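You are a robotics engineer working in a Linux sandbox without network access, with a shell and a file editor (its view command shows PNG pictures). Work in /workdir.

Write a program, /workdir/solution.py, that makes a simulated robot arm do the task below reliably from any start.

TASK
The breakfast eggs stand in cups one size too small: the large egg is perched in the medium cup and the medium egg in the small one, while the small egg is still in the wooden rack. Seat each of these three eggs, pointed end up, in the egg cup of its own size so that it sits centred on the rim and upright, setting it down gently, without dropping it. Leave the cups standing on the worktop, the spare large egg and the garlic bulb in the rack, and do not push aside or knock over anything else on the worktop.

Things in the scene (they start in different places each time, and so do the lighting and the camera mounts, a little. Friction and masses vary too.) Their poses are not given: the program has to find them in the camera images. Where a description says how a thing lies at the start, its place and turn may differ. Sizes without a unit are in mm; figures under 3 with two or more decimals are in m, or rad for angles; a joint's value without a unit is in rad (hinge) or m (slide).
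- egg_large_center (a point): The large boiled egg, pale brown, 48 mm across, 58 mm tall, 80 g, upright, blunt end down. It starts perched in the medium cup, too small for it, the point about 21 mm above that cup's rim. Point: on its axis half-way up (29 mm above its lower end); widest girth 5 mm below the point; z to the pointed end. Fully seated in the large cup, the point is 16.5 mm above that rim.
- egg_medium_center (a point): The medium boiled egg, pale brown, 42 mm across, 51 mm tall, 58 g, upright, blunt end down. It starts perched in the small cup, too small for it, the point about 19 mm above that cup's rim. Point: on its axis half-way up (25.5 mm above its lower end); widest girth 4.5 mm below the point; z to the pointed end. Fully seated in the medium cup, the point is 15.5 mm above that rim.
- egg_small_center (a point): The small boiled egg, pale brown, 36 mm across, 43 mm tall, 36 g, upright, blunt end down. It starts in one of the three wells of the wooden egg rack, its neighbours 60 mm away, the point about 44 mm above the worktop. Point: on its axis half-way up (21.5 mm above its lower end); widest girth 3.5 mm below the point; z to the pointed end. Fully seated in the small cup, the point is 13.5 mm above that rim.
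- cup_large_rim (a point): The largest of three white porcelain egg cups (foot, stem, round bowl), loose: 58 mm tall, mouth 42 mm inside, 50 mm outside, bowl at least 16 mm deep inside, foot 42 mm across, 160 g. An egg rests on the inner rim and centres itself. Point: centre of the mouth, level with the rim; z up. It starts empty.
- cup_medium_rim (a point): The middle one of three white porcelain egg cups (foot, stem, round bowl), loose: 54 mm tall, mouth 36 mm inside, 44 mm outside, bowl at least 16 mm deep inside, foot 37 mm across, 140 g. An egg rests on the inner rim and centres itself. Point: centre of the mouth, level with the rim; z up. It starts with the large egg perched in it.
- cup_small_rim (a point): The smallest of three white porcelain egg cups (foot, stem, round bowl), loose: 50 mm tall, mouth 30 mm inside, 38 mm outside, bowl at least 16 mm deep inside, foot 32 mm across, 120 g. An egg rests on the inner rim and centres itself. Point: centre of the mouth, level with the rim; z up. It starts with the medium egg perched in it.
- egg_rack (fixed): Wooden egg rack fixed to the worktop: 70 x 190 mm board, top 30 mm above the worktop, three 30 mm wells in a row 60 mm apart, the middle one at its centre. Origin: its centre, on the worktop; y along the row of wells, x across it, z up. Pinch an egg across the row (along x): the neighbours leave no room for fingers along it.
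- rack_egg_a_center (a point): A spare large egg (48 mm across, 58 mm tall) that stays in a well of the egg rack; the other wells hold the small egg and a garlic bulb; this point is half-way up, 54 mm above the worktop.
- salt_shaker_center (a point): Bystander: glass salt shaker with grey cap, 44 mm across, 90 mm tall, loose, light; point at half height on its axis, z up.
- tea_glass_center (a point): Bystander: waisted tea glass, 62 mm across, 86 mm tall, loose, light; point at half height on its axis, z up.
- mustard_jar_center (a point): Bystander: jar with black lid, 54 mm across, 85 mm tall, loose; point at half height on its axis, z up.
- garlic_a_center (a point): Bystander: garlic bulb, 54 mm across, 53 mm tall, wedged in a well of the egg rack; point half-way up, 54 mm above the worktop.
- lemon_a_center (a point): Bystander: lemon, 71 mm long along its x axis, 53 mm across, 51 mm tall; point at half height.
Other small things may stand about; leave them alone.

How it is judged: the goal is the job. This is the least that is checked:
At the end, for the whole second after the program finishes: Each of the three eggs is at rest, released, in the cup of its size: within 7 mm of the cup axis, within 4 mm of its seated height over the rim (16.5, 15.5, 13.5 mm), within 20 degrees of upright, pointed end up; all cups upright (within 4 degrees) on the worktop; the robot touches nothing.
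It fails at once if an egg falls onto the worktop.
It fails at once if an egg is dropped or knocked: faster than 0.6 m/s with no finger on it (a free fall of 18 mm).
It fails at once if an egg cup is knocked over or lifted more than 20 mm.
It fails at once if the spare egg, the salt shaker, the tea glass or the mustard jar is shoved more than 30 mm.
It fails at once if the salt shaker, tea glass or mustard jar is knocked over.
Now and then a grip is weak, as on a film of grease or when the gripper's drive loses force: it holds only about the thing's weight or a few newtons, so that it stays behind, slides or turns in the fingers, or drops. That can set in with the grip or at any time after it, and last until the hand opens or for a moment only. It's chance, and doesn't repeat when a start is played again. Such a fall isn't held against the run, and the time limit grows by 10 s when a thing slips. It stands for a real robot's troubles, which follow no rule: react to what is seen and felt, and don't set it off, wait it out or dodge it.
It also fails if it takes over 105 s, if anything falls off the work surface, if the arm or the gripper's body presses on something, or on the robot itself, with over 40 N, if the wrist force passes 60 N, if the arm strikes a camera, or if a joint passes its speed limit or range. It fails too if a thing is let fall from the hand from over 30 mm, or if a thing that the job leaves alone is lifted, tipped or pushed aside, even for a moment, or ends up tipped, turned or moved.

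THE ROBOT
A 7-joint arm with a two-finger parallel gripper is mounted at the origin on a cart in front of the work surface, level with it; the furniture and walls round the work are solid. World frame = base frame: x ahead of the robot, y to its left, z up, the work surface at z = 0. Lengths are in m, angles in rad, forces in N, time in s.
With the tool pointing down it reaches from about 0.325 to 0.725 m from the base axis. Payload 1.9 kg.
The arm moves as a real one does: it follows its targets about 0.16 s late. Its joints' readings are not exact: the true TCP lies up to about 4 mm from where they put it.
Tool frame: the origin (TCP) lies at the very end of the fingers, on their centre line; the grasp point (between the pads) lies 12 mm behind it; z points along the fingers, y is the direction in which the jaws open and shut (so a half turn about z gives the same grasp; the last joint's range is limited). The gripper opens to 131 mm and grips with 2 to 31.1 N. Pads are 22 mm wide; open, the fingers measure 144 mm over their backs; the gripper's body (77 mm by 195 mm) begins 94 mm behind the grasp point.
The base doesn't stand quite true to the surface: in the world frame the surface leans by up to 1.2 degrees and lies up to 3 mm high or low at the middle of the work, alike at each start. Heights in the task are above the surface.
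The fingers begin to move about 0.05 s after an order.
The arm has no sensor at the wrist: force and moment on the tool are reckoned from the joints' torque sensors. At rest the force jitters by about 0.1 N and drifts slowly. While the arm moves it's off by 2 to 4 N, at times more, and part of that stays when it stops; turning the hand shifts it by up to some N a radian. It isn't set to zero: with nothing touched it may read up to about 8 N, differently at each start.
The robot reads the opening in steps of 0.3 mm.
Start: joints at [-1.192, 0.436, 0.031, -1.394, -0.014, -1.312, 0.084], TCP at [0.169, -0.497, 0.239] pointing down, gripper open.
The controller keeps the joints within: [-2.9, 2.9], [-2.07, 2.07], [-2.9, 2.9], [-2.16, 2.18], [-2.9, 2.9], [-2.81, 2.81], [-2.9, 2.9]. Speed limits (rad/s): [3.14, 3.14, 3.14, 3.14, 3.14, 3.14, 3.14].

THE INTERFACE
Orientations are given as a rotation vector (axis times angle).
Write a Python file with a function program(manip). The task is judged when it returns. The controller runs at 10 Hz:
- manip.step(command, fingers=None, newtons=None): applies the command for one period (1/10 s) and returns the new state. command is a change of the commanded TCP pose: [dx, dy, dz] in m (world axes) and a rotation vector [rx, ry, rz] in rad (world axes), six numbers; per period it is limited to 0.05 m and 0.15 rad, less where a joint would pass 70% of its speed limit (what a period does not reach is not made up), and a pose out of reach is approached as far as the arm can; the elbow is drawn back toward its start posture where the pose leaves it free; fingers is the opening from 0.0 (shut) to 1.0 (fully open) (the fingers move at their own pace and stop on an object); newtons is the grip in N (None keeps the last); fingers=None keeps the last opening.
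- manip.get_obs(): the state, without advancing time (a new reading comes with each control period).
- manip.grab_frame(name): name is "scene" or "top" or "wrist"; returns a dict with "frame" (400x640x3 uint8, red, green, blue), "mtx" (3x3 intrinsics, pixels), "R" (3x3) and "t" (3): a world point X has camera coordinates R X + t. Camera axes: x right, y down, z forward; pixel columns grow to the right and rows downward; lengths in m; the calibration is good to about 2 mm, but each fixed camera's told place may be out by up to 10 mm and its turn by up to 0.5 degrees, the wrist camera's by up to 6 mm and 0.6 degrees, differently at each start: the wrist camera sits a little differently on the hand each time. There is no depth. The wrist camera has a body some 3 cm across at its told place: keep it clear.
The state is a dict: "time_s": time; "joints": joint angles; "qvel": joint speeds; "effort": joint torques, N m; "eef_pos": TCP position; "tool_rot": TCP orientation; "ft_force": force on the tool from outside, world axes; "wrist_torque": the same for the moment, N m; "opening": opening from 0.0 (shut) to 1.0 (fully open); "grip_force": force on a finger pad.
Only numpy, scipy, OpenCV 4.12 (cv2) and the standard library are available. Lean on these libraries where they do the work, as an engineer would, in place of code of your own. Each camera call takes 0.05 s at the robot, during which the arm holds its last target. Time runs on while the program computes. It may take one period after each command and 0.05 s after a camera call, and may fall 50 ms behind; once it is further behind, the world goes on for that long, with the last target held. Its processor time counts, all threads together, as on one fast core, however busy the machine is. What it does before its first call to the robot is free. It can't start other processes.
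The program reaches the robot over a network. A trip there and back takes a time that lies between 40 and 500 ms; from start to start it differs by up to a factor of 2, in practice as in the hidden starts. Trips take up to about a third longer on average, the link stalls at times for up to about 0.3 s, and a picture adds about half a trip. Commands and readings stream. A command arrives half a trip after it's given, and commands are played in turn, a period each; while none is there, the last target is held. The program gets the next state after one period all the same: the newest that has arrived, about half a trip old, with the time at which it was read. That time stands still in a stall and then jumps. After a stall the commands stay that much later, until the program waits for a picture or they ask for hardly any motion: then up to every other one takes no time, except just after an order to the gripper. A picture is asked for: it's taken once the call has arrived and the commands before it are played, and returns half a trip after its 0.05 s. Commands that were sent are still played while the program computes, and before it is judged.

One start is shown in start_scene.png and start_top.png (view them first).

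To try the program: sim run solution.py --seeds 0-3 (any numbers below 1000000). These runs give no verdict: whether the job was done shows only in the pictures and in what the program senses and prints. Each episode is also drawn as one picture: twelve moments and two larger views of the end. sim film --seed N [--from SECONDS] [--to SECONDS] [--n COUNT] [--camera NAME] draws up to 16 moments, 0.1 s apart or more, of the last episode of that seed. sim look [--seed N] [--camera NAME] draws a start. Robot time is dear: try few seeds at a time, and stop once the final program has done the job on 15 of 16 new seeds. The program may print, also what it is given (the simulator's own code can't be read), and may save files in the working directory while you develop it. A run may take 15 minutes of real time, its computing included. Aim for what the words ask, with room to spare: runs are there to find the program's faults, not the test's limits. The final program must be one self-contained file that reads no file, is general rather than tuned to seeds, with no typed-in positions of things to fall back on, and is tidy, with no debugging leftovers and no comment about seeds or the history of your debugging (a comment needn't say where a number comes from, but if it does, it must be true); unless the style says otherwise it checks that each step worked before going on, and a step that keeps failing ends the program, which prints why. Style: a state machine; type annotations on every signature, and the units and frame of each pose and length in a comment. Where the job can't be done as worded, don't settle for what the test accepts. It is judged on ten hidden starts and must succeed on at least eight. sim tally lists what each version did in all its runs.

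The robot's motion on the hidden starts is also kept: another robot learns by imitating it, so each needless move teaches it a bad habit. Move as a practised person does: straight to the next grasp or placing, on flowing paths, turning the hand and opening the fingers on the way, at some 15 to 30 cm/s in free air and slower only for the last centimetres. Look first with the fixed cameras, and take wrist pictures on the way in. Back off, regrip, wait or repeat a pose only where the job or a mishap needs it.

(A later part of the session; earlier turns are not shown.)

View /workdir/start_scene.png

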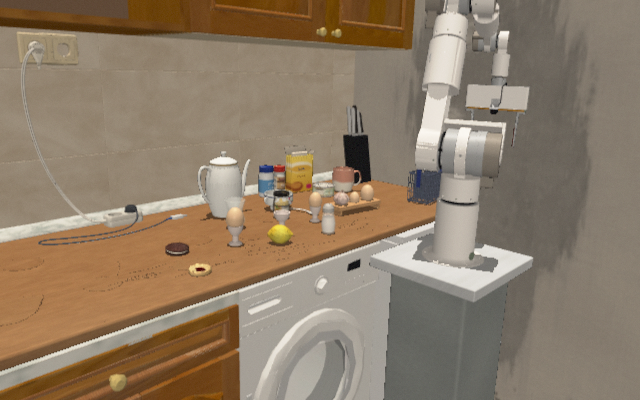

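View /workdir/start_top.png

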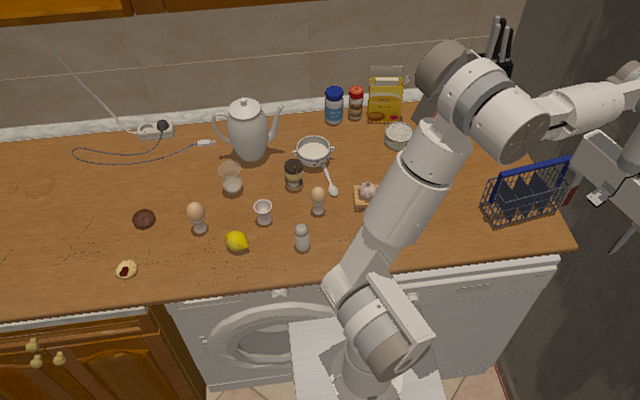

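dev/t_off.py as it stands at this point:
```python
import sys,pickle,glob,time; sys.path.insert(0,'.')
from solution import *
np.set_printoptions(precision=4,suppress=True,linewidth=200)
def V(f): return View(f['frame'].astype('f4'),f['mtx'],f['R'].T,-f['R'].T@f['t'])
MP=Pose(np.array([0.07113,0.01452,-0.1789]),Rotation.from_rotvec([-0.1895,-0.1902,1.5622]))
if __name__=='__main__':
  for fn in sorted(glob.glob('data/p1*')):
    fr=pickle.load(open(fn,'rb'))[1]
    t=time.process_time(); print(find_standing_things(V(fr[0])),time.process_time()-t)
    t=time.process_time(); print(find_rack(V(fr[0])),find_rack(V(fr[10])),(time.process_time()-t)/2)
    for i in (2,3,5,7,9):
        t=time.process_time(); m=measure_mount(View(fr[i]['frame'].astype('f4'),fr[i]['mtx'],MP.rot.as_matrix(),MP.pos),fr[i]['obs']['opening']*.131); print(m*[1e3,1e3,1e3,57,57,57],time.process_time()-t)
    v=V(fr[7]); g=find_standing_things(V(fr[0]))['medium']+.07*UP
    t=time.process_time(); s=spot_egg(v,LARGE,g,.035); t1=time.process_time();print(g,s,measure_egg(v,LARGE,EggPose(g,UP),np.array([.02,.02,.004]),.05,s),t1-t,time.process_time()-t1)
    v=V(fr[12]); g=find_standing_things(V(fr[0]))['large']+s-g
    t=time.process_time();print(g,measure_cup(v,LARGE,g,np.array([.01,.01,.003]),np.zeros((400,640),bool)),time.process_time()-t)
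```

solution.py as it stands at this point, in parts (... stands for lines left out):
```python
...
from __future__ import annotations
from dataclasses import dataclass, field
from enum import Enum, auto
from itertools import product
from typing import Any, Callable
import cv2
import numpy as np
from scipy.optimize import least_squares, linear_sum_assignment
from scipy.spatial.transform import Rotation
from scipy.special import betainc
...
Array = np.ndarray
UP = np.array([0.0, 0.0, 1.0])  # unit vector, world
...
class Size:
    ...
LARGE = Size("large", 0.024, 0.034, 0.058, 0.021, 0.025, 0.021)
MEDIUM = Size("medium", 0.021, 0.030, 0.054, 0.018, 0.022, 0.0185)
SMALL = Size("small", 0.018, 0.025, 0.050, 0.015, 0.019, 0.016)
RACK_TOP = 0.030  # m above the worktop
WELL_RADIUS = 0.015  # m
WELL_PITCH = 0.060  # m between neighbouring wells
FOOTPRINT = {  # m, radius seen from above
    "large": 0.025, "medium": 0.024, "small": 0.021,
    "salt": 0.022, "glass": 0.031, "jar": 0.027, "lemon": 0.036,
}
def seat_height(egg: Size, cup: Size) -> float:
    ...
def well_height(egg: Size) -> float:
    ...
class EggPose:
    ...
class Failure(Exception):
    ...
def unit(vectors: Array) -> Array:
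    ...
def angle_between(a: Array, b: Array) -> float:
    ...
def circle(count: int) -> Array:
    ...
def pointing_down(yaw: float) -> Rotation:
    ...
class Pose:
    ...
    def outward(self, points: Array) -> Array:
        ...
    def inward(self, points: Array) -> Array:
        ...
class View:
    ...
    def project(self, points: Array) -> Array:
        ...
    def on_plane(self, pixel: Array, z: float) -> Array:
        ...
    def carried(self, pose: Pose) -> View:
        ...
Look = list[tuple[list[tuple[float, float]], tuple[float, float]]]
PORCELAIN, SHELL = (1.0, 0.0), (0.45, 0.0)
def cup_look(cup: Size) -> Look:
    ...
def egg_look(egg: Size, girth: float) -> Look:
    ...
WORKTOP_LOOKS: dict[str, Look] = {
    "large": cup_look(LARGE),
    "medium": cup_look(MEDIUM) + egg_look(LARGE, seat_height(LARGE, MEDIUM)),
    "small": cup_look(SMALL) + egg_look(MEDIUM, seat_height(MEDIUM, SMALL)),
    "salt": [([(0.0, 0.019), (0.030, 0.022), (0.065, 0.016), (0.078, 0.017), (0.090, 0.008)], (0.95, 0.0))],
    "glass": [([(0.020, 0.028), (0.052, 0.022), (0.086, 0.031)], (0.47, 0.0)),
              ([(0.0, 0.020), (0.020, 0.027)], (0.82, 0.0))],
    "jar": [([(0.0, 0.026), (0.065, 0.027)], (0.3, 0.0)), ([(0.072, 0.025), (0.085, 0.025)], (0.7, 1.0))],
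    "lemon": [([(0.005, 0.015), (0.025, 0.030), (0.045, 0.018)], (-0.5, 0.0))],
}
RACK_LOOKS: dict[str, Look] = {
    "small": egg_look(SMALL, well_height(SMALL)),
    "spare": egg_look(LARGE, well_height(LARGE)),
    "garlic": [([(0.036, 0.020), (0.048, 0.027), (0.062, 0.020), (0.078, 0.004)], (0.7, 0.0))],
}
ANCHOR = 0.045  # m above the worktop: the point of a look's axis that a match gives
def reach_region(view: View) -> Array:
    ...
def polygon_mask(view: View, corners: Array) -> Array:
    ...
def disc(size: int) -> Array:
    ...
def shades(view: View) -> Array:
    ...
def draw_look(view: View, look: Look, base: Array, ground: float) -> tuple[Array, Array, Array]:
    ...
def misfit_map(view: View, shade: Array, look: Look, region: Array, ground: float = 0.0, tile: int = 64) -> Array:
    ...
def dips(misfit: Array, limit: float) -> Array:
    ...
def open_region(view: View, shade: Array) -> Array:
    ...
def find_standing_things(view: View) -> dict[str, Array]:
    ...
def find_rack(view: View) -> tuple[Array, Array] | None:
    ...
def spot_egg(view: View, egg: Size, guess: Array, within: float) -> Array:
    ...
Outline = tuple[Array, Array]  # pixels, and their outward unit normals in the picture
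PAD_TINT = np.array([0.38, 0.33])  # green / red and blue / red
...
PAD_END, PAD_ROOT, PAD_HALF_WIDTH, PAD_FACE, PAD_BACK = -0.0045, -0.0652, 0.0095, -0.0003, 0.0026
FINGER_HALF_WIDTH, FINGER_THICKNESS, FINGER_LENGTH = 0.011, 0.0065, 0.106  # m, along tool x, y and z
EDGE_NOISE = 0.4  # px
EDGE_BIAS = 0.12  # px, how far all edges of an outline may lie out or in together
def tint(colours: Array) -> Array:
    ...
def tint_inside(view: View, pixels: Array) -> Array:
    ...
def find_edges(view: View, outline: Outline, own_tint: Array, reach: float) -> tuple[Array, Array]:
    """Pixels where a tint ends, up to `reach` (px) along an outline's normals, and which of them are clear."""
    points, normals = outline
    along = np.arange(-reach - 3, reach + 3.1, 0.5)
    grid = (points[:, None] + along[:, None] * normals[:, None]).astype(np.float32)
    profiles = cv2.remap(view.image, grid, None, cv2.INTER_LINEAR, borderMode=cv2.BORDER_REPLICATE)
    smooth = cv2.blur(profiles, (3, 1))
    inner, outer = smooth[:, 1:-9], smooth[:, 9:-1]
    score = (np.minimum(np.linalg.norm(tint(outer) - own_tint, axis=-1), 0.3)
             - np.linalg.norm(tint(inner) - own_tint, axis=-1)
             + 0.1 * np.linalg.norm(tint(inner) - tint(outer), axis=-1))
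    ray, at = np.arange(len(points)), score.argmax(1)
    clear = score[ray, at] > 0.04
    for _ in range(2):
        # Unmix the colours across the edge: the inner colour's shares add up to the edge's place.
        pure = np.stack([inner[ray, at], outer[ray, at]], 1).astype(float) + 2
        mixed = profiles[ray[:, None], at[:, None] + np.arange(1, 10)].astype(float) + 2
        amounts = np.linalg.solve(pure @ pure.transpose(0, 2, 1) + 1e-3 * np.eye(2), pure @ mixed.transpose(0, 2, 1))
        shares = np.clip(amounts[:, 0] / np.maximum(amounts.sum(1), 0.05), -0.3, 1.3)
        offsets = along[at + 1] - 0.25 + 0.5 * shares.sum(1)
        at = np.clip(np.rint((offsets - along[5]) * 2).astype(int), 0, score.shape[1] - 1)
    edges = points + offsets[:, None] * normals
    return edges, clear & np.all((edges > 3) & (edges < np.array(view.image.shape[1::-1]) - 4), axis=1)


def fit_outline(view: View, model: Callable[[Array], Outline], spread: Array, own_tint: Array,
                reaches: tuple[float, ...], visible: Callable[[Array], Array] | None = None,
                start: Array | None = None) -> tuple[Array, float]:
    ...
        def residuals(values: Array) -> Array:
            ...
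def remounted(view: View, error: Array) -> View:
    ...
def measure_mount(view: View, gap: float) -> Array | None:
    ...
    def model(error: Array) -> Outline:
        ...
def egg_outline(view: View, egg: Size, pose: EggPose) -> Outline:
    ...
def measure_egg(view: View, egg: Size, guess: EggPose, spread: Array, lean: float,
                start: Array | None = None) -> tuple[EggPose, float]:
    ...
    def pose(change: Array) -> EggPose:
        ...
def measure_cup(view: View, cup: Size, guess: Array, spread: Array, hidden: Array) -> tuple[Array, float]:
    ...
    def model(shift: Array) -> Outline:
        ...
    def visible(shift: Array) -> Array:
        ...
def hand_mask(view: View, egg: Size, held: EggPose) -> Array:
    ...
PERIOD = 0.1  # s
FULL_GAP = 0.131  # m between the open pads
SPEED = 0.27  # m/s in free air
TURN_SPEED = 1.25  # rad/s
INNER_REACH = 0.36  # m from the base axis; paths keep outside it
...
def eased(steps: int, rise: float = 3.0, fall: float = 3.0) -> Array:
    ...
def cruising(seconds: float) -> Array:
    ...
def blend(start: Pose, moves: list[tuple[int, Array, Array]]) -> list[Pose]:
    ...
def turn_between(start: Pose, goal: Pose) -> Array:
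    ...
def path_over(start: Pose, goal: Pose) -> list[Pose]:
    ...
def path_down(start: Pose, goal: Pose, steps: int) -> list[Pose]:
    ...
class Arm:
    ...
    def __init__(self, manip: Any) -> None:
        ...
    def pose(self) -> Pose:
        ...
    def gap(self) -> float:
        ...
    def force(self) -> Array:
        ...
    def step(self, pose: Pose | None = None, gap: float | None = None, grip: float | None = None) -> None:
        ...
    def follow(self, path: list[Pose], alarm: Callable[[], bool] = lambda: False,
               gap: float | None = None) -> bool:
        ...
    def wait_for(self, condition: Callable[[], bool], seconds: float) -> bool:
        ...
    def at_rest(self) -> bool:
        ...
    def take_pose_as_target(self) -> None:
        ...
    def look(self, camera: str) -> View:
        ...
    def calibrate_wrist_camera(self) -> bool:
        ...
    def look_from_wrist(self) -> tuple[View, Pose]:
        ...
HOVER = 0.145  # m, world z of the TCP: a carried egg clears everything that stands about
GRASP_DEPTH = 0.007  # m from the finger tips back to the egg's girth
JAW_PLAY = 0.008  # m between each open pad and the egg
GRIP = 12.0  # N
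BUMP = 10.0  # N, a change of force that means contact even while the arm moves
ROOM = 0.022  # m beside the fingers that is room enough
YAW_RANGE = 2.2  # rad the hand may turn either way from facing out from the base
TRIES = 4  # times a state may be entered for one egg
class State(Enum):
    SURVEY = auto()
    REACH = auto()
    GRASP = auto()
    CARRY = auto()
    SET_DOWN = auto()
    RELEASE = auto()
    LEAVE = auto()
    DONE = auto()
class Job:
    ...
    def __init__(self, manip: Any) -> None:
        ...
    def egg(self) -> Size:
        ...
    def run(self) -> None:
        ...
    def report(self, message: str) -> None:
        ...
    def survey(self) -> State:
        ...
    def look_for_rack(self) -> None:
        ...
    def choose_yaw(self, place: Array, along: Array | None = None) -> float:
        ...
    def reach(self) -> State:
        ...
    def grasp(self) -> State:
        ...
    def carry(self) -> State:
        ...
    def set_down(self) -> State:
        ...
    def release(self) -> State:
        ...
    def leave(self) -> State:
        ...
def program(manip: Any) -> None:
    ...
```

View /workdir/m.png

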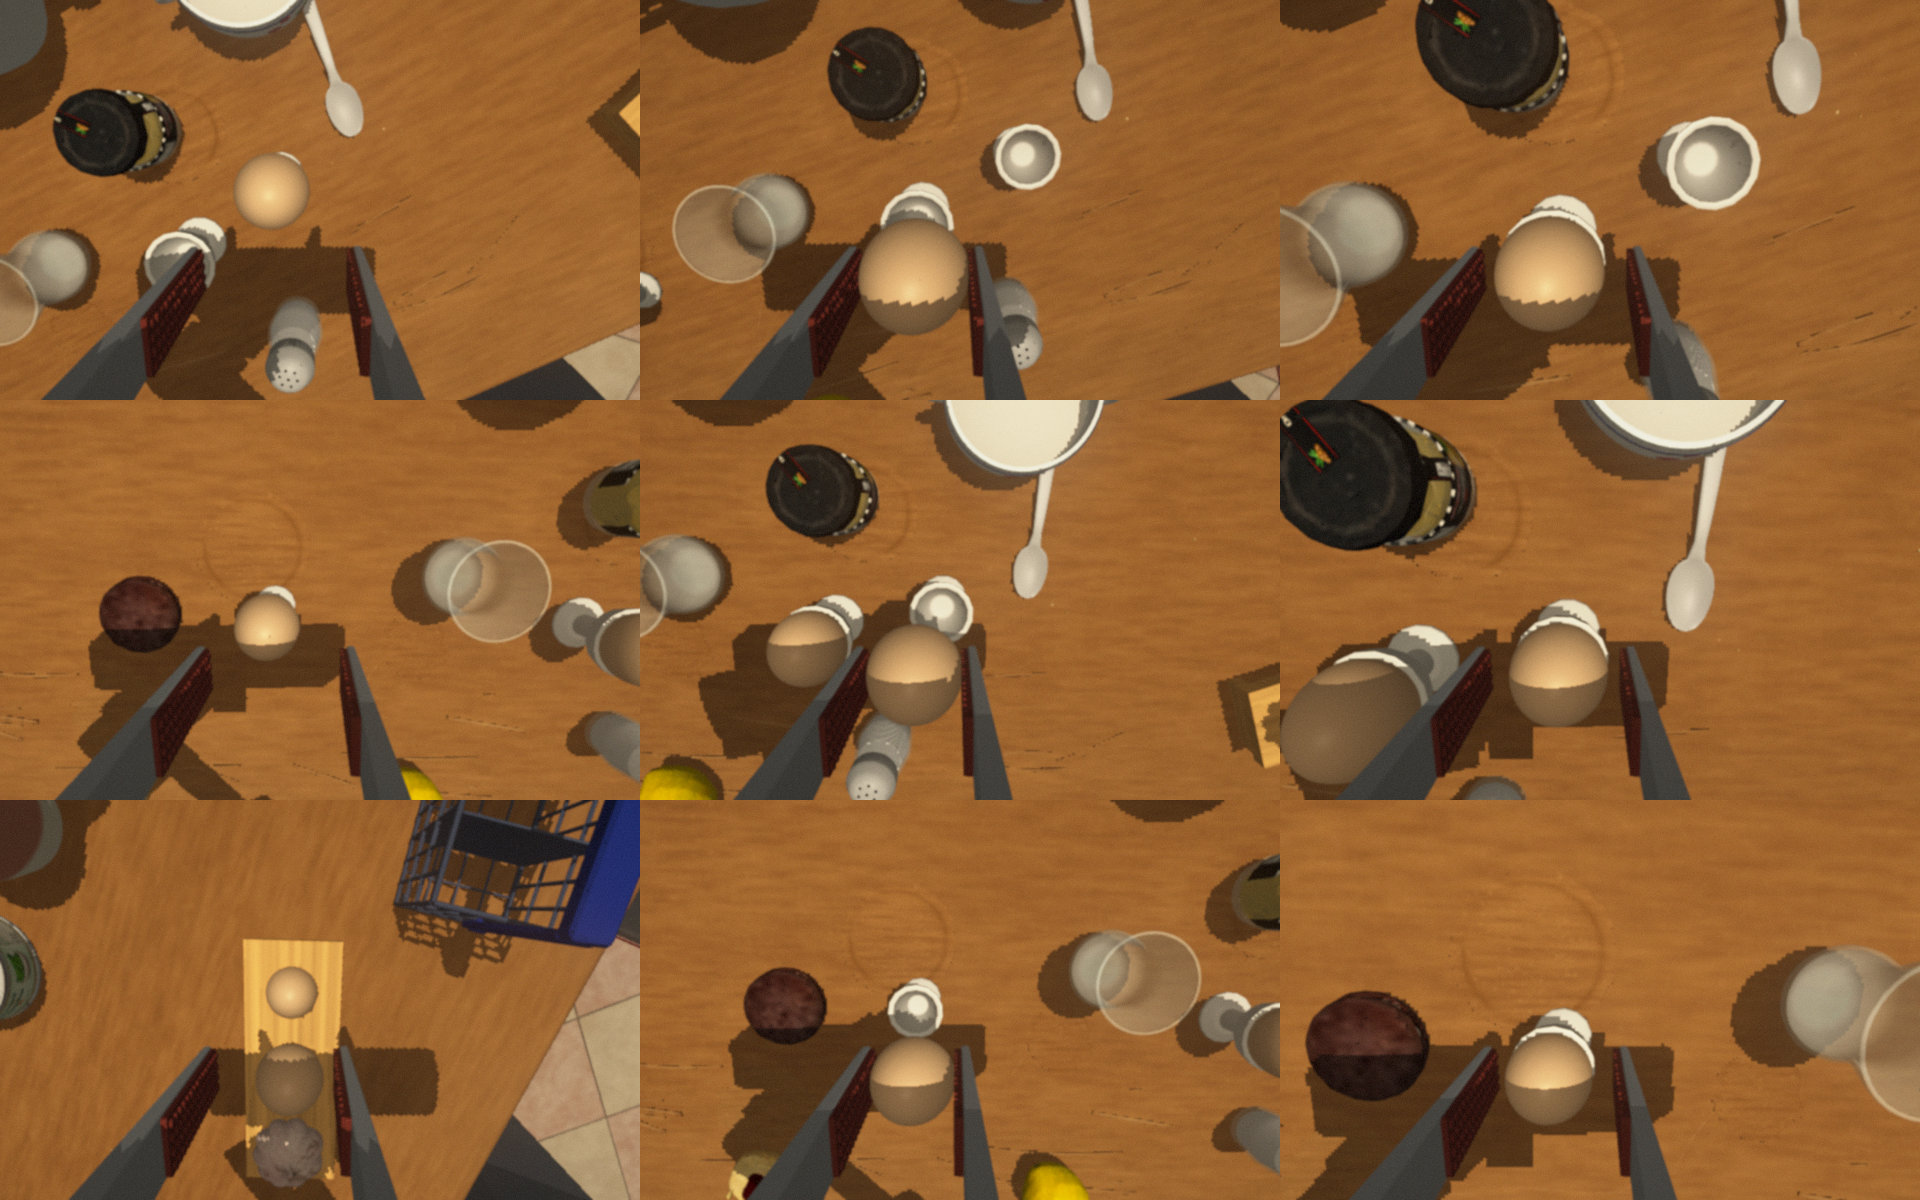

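```bash
cd /workdir; cat > dev/t_edge.py <<'E'
import sys; sys.path.insert(0,'dev')
from t_off import *
log,fr=pickle.load(open('data/r_2154544.pkl','rb'))
W=[f for f in fr if f['name']=='wrist']
def tv(f): return View(f['frame'].astype('f4'),f['mtx'],MP.rot.as_matrix(),MP.pos)
err=measure_mount(tv(W[0]),.131)
def wv(f):
    v=V(f); rot=Rotation.from_matrix(v.axes)*MP.rot.inv(); T=Pose(v.eye-rot.apply(MP.pos),rot); return remounted(tv(f),err).carried(T),T
o=[]
def show(v,p,name):
    c=p.mean(0).astype(int); r=66; s=5
    im=cv2.resize(v.image[c[1]-r:c[1]+r,c[0]-r:c[0]+r,::-1].astype('u1'),None,fx=s,fy=s,interpolation=0)
    for q in p[::2]: cv2.circle(im,tuple(np.rint((q-c+r+.5)*s-.5).astype(int).tolist()),1,(0,255,0),-1)
    o.append(im)
for i,egg,g in ((1,LARGE,[.5167,.086,.0673]),(3,LARGE,[.497,.170,.068]),(7,SMALL,[.4736,-.3113,.036]),(9,SMALL,[.5068,.418,.06])):
    v,T=wv(W[i]); e,sh=measure_egg(v,egg,EggPose(np.array(g),UP),np.full(3,.01),.01); ol=egg_outline(v,egg,e); show(v,ol[0],'')
    s=np.arange(-4,4.1,.5); G=(ol[0][:,None]+s[:,None]*ol[1][:,None]).astype('f4'); pr=cv2.remap(v.image,G,None,cv2.INTER_LINEAR)
    ed,ok=find_edges(v,ol,tint_inside(v,.6*ol[0]+.4*ol[0].mean(0)),3)
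    print(e,sh); print(np.median((((ed-ol[0])*ol[1]).sum(1)).reshape(12,8),1).round(2))
    for k in (0,24,48,72): print(pr[np.arange(k-4,k+4)].mean(0).T.round().astype(int)[[0,2]])
for i,cup,g in ((3,MEDIUM,[.5166,.085,-.002]),(8,SMALL,[.5063,.4173,-.001])):
    v,T=wv(W[i]); c,sh=measure_cup(v,cup,np.array(g),np.array([.01,.01,.0001]),np.zeros((400,640),bool)); print(c,sh)
    show(v,v.project(np.vstack([c+cup.rim*circle(96)+cup.height*UP,c+cup.foot*circle(96)+.002*UP])),'')
cv2.imwrite('m.png',np.vstack([np.hstack(o[:3]),np.hstack(o[3:])]))
E
python3 dev/t_edge.py
```

View /workdir/m.png

```text
EggPose(centre=array([0.5167, 0.0861, 0.0669]), axis=array([ 0.0012, -0.003 ,  1.    ])) 0.9583333333333334
[ 0.06 -0.    0.04 -0.06 -0.02 -0.03  0.06 -0.02  0.02 -0.21 -0.45  0.06]
[[158 154 150 147 143 139 136 137 141 147 154 158 161 162 162 162 163]
 [ 78  76  74  73  70  66  62  58  55  52  50  50  49  49  48  48  48]]
[[159 155 151 147 142 139 136 137 140 146 152 155 158 159 160 160 160]
 [ 79  77  75  73  71  67  63  59  54  51  49  47  45  45  46  46  45]]
[[167 164 160 155 151 147 144 144 146 151 156 159 162 163 163 162 162]
 [ 83  82  79  76  73  71  67  62  57  53  51  49  48  49  49  48  48]]
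[[164 160 157 153 151 149 148 148 153 157 159 161 162 163 163 161 161]
 [ 81  78  76  74  73  73  72  70  69  67  63  59  55  53  51  48  47]]
EggPose(centre=array([0.4969, 0.1703, 0.0674]), axis=array([ 0.0154, -0.0125,  0.9998])) 0.9166666666666666
[ 0.39  0.22 -0.06 -0.52 -0.18  0.33  0.42 -0.38  0.01  0.05 -0.1  -0.53]
[[148 146 143 139 136 134 133 133 132 130 124 114 104  94  87  83  82]
 [ 73  72  70  69  68  68  70  74  76  76  72  62  52  42  34  29  27]]
[[108 106 105 104 101  98  94  89  83  79  77  76  76  76  76  77  76]
 [ 53  52  52  52  49  47  43  38  32  26  23  23  23  22  22  22  22]]
[[153 150 147 144 140 135 128 118 106  94  85  79  76  75  76  76  76]
 [ 76  74  73  71  69  66  62  56  48  39  31  26  23  22  22  23  22]]
[[128 126 124 121 120 125 136 157 182 206 224 234 238 240 240 239 235]
 [ 63  63  61  60  62  69  84 107 134 160 181 195 203 208 208 207 201]]
EggPose(centre=array([ 0.4737, -0.3111,  0.0315]), axis=array([ 0.0003, -0.002 ,  1.    ])) 1.0
[ 0.03  0.08  0.02 -0.5   0.11 -0.03  0.06  0.12 -0.2  -0.01 -0.14  0.02]
[[159 155 151 146 142 137 134 134 143 159 179 199 213 224 229 232 233]
 [ 76  74  72  69  67  65  62  59  58  60  65  70  75  80  83  86  87]]
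[[175 170 165 160 153 150 150 156 170 187 205 218 225 229 229 230 230]
 [ 87  84  81  78  73  70  69  68  69  71  75  80  82  84  84  85  85]]
[[190 185 181 176 172 169 168 173 182 198 213 223 230 232 232 231 230]
 [ 95  92  89  87  85  82  80  78  76  78  81  83  85  86  87  86  85]]
[[175 171 168 164 160 158 159 165 178 195 211 224 230 233 234 234 234]
 [ 85  83  81  79  77  75  73  72  73  76  79  83  85  87  87  88  88]]
EggPose(centre=array([0.5067, 0.4181, 0.0598]), axis=array([ 0.0034, -0.0057,  1.    ])) 0.9375
[ 0.32  0.1  -0.09 -0.06 -0.01 -0.03  0.12 -0.38 -0.02  0.09  0.04 -0.42]
[[145 142 138 134 129 126 124 125 127 129 129 126 120 113 104  96  90]
 [ 72  70  69  66  64  64  66  70  76  81  82  78  71  62  52  42  35]]
[[119 117 114 113 111 107 102  97  93  90  87  86  85  86  85  84  84]
 [ 59  58  57  55  54  52  48  42  36  32  30  27  26  26  25  24  24]]
[[134 131 128 124 120 115 109 103  97  90  87  86  86  86  86  84  83]
 [ 67  65  63  61  58  55  51  47  40  34  29  27  26  27  26  26  26]]
[[130 127 125 122 118 117 124 138 161 187 211 228 237 242 243 243 241]
 [ 64  62  61  61  60  63  75  93 119 145 170 190 203 211 214 213 209]]
[ 0.5158  0.0857 -0.0021] 0.6486486486486487
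[ 0.5053  0.417  -0.0011] 0.8303571428571429
```

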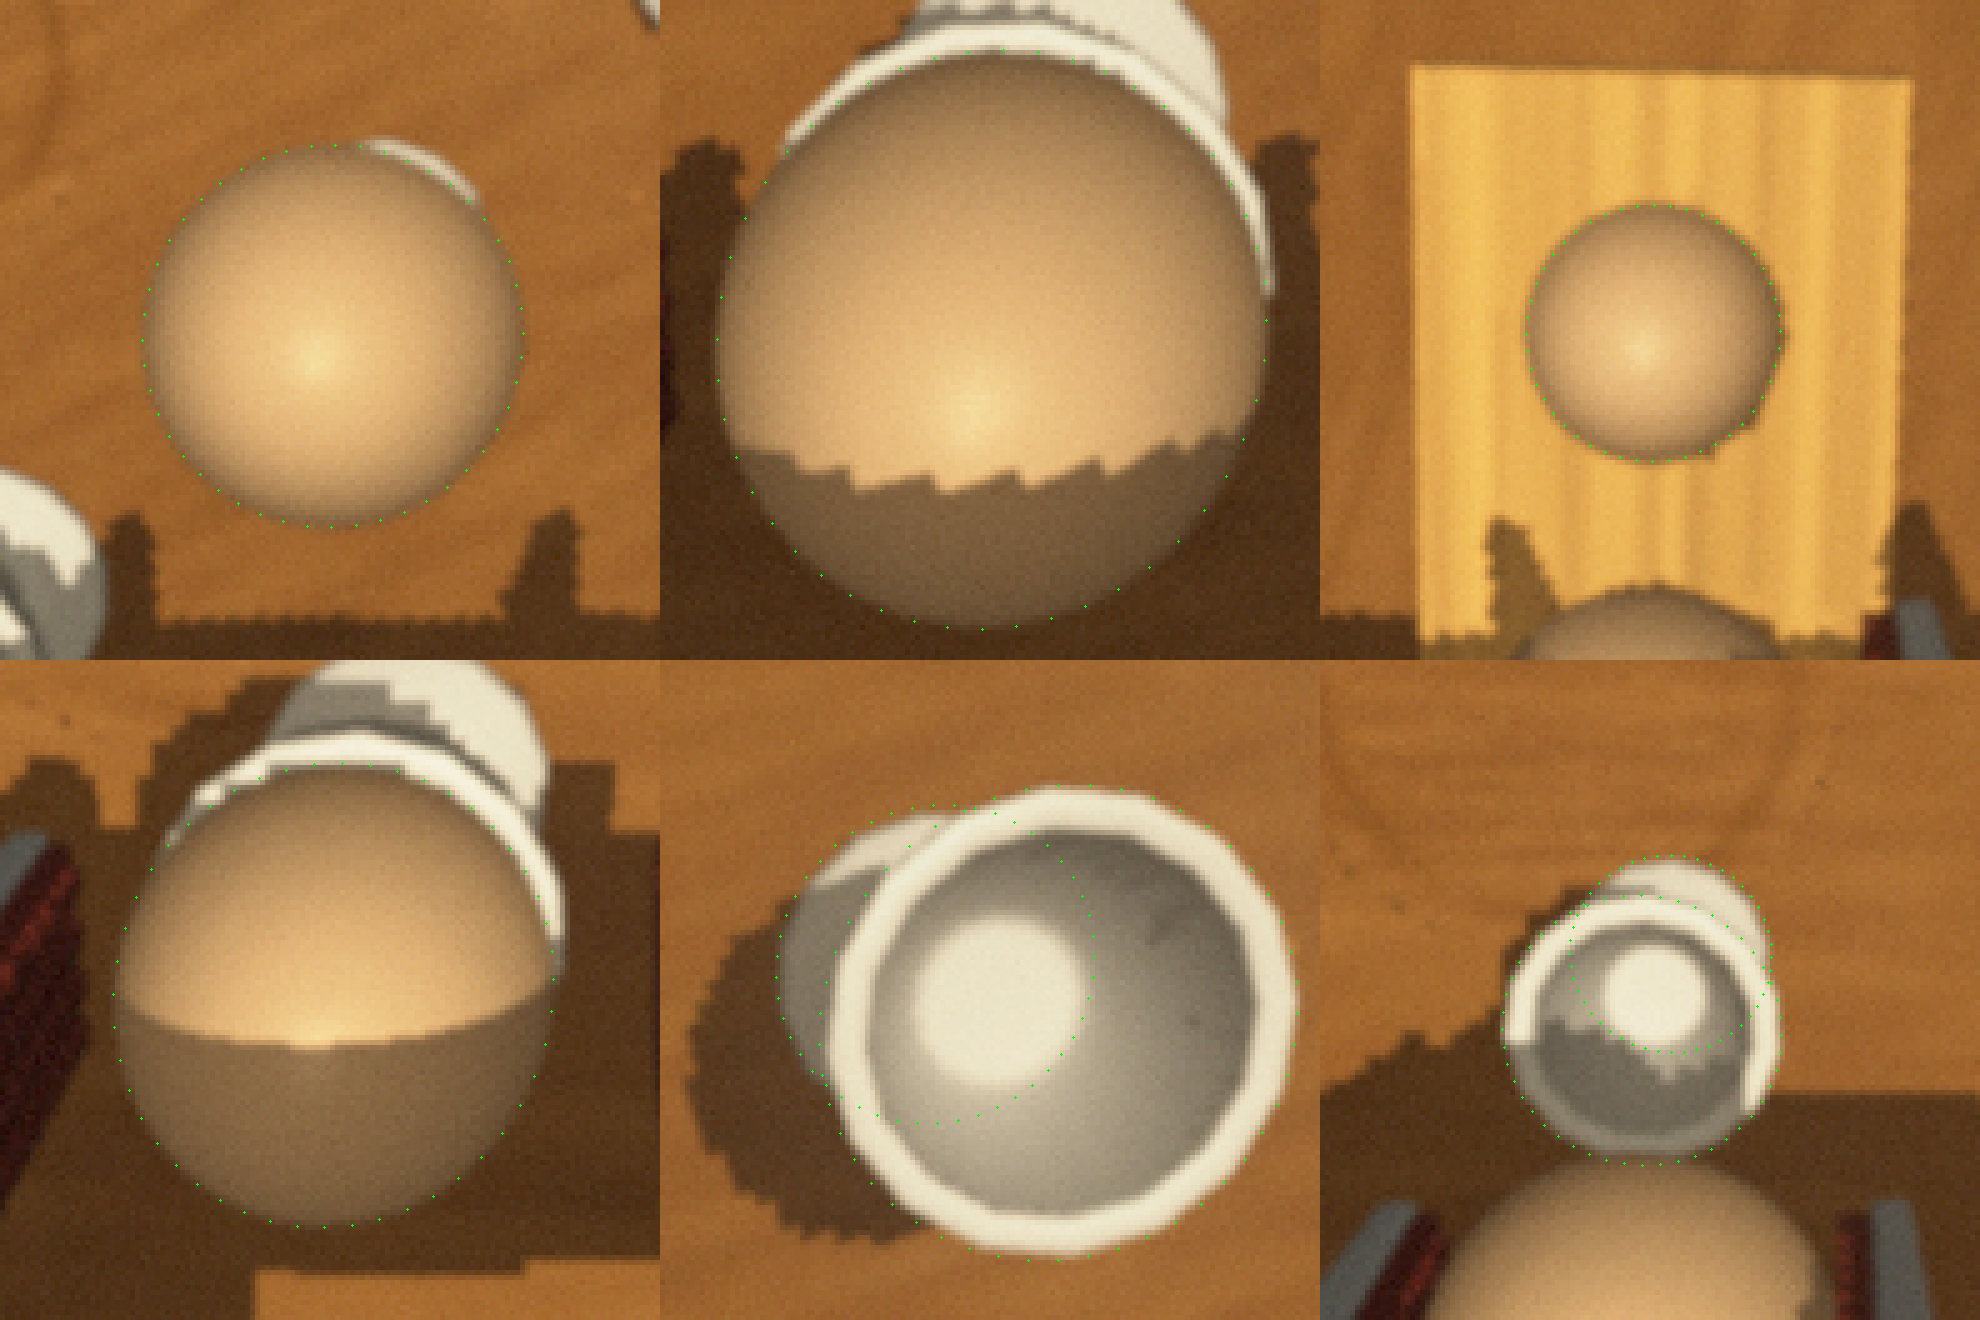

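```bash
cd /workdir; python3 - <<'E'
s=open('solution.py').read()
a=s.index("    for _ in range(2):\n        # Unmix"); b=s.index("    edges = points + offsets")
s=s[:a]+'''    # The tint tells which edge is meant; the steepest change of colour close by tells just where it is.
    contrast = outer[ray, at] - inner[ray, at]
    steepness = np.einsum("rsc,rc->rs", smooth[:, 2:] - smooth[:, :-2], contrast)
    window = np.clip(at[:, None] + np.arange(1, 8), 1, steepness.shape[1] - 2)
    peak = window[ray, steepness[ray[:, None], window].argmax(1)]
    before, top, after = (steepness[ray, peak + shift] for shift in (-1, 0, 1))
    offsets = along[peak + 1] + np.clip(0.25 * (after - before) / np.maximum(2 * top - before - after, 1e-6), -0.5, 0.5)
'''+s[b:]
open('solution.py','w').write(s)
E
cat > dev/cal3.py <<'E'
import sys; sys.path.insert(0,'dev')
from t_off import *
import solution as S
np.set_printoptions(precision=2)
def tv(f): return View(f['frame'].astype('f4'),f['mtx'],MP.rot.as_matrix(),MP.pos)
def tool(f):
    v=V(f); rot=Rotation.from_matrix(v.axes)*MP.rot.inv(); return Pose(v.eye-rot.apply(MP.pos),rot)
def run(fn,objs):
    fr=pickle.load(open(fn,'rb'))[1]; W=[f for f in fr if f['name']=='wrist']
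    err=measure_mount(tv(W[0]),.131); print('pads',err*[1e3,1e3,1e3,57.3,57.3,57.3])
    cam=lambda f,e: remounted(f['tv'],e).carried(f['T'])
    for f in W: f['tv']=tv(f); f['T']=tool(f)
    def outl(v,k,sz,c):
        if k=='e': return egg_outline(v,sz,EggPose(c,UP))
        p=v.project(c+np.array([sz.rim*circle(96)+sz.height*UP,sz.foot*circle(96)+.002*UP])); t=unit(np.roll(p,-1,1)-np.roll(p,1,1)); return p.reshape(-1,2),t.reshape(-1,2)[:,::-1]*[-1,1]
    obs=[]
    for oi,(k,sz,g,rng) in enumerate(objs):
        g=np.array(g)
        for i in rng:
            f=W[i]; v=cam(f,err); pc=v.project(g)
            if not(30<pc[0]<610 and 30<pc[1]<370): continue
            if k=='e': e,sh=measure_egg(v,sz,EggPose(g,UP),np.full(3,.01),.005); c=e.centre
            else: c,sh=measure_cup(v,sz,g,np.full(3,.01),np.zeros((400,640),bool))
            if sh<.55: continue
            ol=outl(v,k,sz,c); ed,ok=find_edges(v,ol,tint_inside(v,.6*ol[0]+.4*ol[0].mean(0)) if k=='e' else np.array([.97,.88]),3)
            ok&=abs(((ed-ol[0])*ol[1]).sum(1))<1.3
            if k=='c':
                a,b=ol[0].reshape(2,-1,2).astype('f4'); ok&=np.array([cv2.pointPolygonTest(o,tuple(p),True)<-1 for w,o in((a,b),(b,a)) for p in w])
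            obs.append((oi,f,ed,ol[1],ok,c,i))
    from dataclasses import replace
    def res(x):
        r=[]; e=np.r_[err[:3],x[:3]]; e[:2]+=x[3:5]
        for oi,f,ed,n,ok,*_ in obs:
            k,sz,_,_=objs[oi]; y=x[5+5*oi:10+5*oi]
            sz=replace(sz,radius=sz.radius+y[3],tip=sz.tip+y[4],rim=sz.rim+y[3],foot=sz.foot+y[4])
            r.append(((ed-outl(cam(f,e),k,sz,y[:3])[0])*n).sum(1)[ok])
        return np.r_[np.concatenate(r)/.5,x[9::5]/.002,x[3:5]/.001]
    x=least_squares(res,np.r_[err[3:],0,0,np.ravel([[*o[2],0,0] for o in objs])],x_scale=1e-3,loss='soft_l1'); print('rms',x.fun.std()*.5);x=x.x
    print('rot-pads',(x[:3]-err[3:])*57.3,x[3:5]*1e3)
    for oi,o in enumerate(objs): print(o[0],o[1].name,x[5+5*oi:10+5*oi]*1e3,'single z',np.array([b[5][2]*1e3 for b in obs if b[0]==oi]))
if __name__=='__main__':
    p=sorted(glob.glob('data/p1*')); A=range(1,11)
    run(p[0],[('e',LARGE,[.517,.086,.068],A),('e',MEDIUM,[.507,.418,.064],A),('c',LARGE,[.497,.172,-.002],A),('e',SMALL,[.473,-.313,.036],A),('e',LARGE,[.452,-.256,.045],A)])
    run(p[1],[('e',LARGE,[.490,.228,.068],A),('e',MEDIUM,[.48,.056,.062],A),('c',LARGE,[.411,.375,-.001],A),('e',SMALL,[.388,-.245,.036],A),('e',LARGE,[.40,-.186,.045],A)])
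    run('data/r_2154544.pkl',[('c',MEDIUM,[.5166,.085,-.002],[2,3,5]),('e',LARGE,[.497,.170,.068],[3,4,5,6]),('c',LARGE,[.497,.172,-.002],[1])])
E
python3 dev/cal3.py
```

```text
pads [1.25 3.51 0.72 0.11 0.2  0.11]
rms 0.40941001118783943
rot-pads [ 0.32  0.04 -0.58] [-0.69  0.27]
e large [517.66  85.98  66.27  -0.    -0.21] single z [63.58 63.98 66.73 65.97 67.3  67.18]
e medium [507.02 415.26  69.19  -0.47  -1.63] single z [61.26 60.52]
c large [497.39 171.19  -2.77  -0.25  -0.35] single z [-4.74 -4.94 -4.01 -4.08  0.08 -3.89 -3.92]
e small [ 474.81 -312.96   37.      0.2     1.09] single z [47.68 39.24 39.39]
e large [ 453.42 -256.94   46.69    0.07    0.82] single z [49.74 49.02 47.37]
pads [ 3.23 -0.89 -1.06  0.09 -0.07 -0.31]
rms 0.3876416124345684
rot-pads [ 0.16  0.43 -0.6 ] [ 0.29 -1.92]
e large [491.52 227.91  67.57  -0.21   1.17] single z [68.47 68.43 63.4  63.07 68.24 68.6 ]
e medium [481.8   55.46  61.91  -0.02  -1.21] single z [60.21 60.48 57.49 61.99 61.96]
c large [411.26 374.04  -0.08  -0.29  -0.46] single z [-2.12 -2.53 -1.73]
e small [ 390.85 -247.91   36.98    0.04    1.4 ] single z [39.13 39.73 40.08]
e large [ 400.89 -188.41   45.95    0.01   -0.08] single z [47.18 46.38 46.13]
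pads [1.43 3.71 0.9  0.04 0.14 0.12]
rms 0.3615979358343518
rot-pads [ 0.2   0.41 -0.08] [ 0.34 -3.68]
c medium [517.67  87.17  -1.98  -0.46  -0.74] single z [-6.2  -4.83 -6.47]
e large [498.86 171.93  67.86  -0.19  -0.61] single z [66.47 65.91 66.9 ]
c large [497.06 176.08 -10.79   0.52   0.51] single z [-3.48]
```

```bash
cd /workdir; python3 - <<'E'
s=open('solution.py').read()
a=s.index("    # The tint tells which edge"); b=s.index("    edges = points + offsets")
s=s[:a]+'''    for _ in range(2):
        # Square to the inner colour, its shading drops out and a clean step up to the outer colour is left.
        own, other = unit(inner[ray, at] + 1), outer[ray, at] + 1
        square = other - np.sum(other * own, axis=1, keepdims=True) * own
        rise = np.einsum("rsc,rc->rs", profiles[ray[:, None], at[:, None] + np.arange(1, 10)] + 1, square)
        rise /= np.sum(square**2, axis=1, keepdims=True) + 1e-3
        offsets = along[at + 9] + 0.25 - 0.5 * np.clip(rise, -0.5, 1.5).sum(1)
        at = np.clip(np.rint((offsets - along[5]) * 2).astype(int), 0, score.shape[1] - 1)
'''+s[b:]
open('solution.py','w').write(s)
E
python3 dev/cal3.py
```

```text
pads [1.14 3.54 0.8  0.17 0.17 0.07]
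rms 0.34289624730794527
rot-pads [ 0.27  0.04 -0.59] [-0.49  0.4 ]
e large [517.84  85.86  66.35   0.14  -0.87] single z [68.13 68.13 66.01 65.99 67.73 67.78]
e medium [507.02 415.85  68.59  -0.23  -1.49] single z [63.34 63.66]
c large [497.42 171.23  -3.58  -0.15  -0.1 ] single z [-3.51 -3.78 -3.25 -3.43  0.75 -3.71 -3.18]
e small [ 474.99 -312.99   37.41   -0.23    0.15] single z [35.95 32.02 32.99]
e large [ 453.47 -256.86   46.87   -0.16   -0.61] single z [44.94 44.46 44.02]
pads [ 3.38 -1.07 -0.93  0.02 -0.01 -0.3 ]
rms 0.3506853776786865
rot-pads [ 0.23  0.26 -0.67] [-0.14 -1.16]
e large [491.2  227.95  69.09   0.03  -0.82] single z [68.92 68.64 69.57 69.13 68.98 68.97]
e medium [481.77  55.6   61.91   0.08  -0.95] single z [62.57 61.65 61.61 62.04 62.69 62.88]
c large [411.5  373.78   0.78  -0.19  -0.3 ] single z [ 1.01  0.36 -0.01]
e small [ 391.   -247.71   37.64   -0.26    0.68] single z [34.12 33.48 35.14]
e large [ 400.83 -188.22   46.12   -0.25    1.54] single z [42.44 45.67 46.03]
pads [1.3  3.68 0.88 0.09 0.14 0.13]
rms 0.3883060044210258
rot-pads [0.1  0.37 0.22] [-0.15 -4.24]
c medium [516.8   88.01  -2.44  -0.45  -0.59] single z [-5.86 -4.98 -6.04]
e large [498.34 173.07  67.78  -0.07  -0.82] single z [67.07 66.41 67.07]
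c large [498.26 174.34  -5.09   0.17   0.17] single z [-1.45]
```

```bash
cd /workdir; cat > dev/fk.py <<'E'
import pickle,glob,numpy as np
from scipy.optimize import least_squares
from scipy.spatial.transform import Rotation as R
O=[l[0] for fn in glob.glob('data/r_*')+glob.glob('data/p1*') for l in pickle.load(open(fn,'rb'))[0]][::4]
Q=np.array([o['joints'] for o in O]);P=np.array([o['eef_pos'] for o in O]);RR=R.from_rotvec([o['tool_rot'] for o in O])
def fk(x,Q,sg):
    r=R.identity(len(Q));p=np.zeros((len(Q),3))
    off={0:[0,0,x[0]],2:[x[4],0,x[1]],4:[x[5],0,x[2]],6:[0,0,x[3]]}
    for i,ax in enumerate('zyzyzyz'):
        r=r*R.from_euler(ax,sg[i]*Q[:,i])
        if i in off: p=p+r.apply(off[i])
    return p,r
import itertools
res=[]
for s in itertools.product((1,-1),repeat=3):
    sg=[1,1,s[0],-1,s[1],-1,s[2]]
    f=least_squares(lambda x:(fk(x,Q,sg)[0]-P).ravel(),[.3,.4,.4,.3,0,0]); d=(fk(f.x,Q,sg)[1].inv()*RR).as_rotvec()
    print(sg,f.x.round(4),f.fun.std().round(5),d[0].round(3),(fk(f.x,Q,sg)[1].inv()*RR*R.from_rotvec(d[0]).inv()).magnitude().max().round(3))
E
python3 dev/fk.py
```

```text
[1, 1, 1, -1, 1, -1, 1] [ 4.9193  0.4945  0.3496  4.992  -0.0115  0.0597] 0.01817 [-0.    -0.    -3.142] 0.0
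[1, 1, 1, -1, 1, -1, -1] [ 4.9193  0.4945  0.3496  4.992  -0.0115  0.0597] 0.01817 [ 0.    -0.    -2.974] 2.427
[1, 1, 1, -1, -1, -1, 1] [-0.1556  0.417   0.3713 -0.1448  0.0122  0.0287] 0.02051 [-3.000e-03 -3.600e-02  3.135e+00] 0.427
[1, 1, 1, -1, -1, -1, -1] [-0.1556  0.417   0.3713 -0.1448  0.0122  0.0287] 0.02051 [ 0.     0.034 -2.98 ] 2.554
[1, 1, -1, -1, 1, -1, 1] [-0.6414  0.4282  0.3744 -0.6479 -0.0017  0.0547] 0.02983 [2.000e-03 4.200e-02 3.082e+00] 0.742
[1, 1, -1, -1, 1, -1, -1] [-0.6414  0.4282  0.3744 -0.6479 -0.0017  0.0547] 0.02983 [ 1.000e-03 -4.100e-02 -3.033e+00] 2.921
[1, 1, -1, -1, -1, -1, 1] [ 4.3212  0.7769  0.3141  4.4901 -0.0457  0.261 ] 0.05939 [1.000e-03 6.000e-03 3.076e+00] 0.848
[1, 1, -1, -1, -1, -1, -1] [ 4.3212  0.7769  0.3141  4.4901 -0.0457  0.261 ] 0.05939 [ 0.    -0.006 -3.039] 3.092
```

```bash
cd /workdir; cat >> dev/fk.py <<'E'
sg=[1,1,1,-1,1,-1,1]; r=R.identity(len(Q)); Ms=[]
for i,ax in enumerate('zyzyzyz'):
    r=r*R.from_euler(ax,sg[i]*Q[:,i]); Ms.append(r.as_matrix())
cols=[(0,0),(0,1),(0,2),(1,0),(2,0),(2,1),(2,2),(3,0),(4,0),(4,1),(4,2),(5,0),(6,0),(6,1),(6,2)]
A=np.stack([Ms[i][:,:,k].ravel() for i,k in cols],1); x=np.linalg.lstsq(A,P.ravel(),rcond=None)[0]
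print(dict(zip(cols,x.round(4).tolist())),(A@x-P.ravel()).std())
E
python3 dev/fk.py | tail -1
```

```text
{(0, 0): -0.0, (0, 1): 0.0831, (0, 2): 0.2818, (1, 0): 0.0, (2, 0): -0.0, (2, 1): -0.0745, (2, 2): 0.4262, (3, 0): -0.0, (4, 0): -0.0, (4, 1): -0.0467, (4, 2): 0.3527, (5, 0): -0.0, (6, 0): -0.0, (6, 1): 0.0, (6, 2): 0.3386} 2.8546999604430716e-16
```

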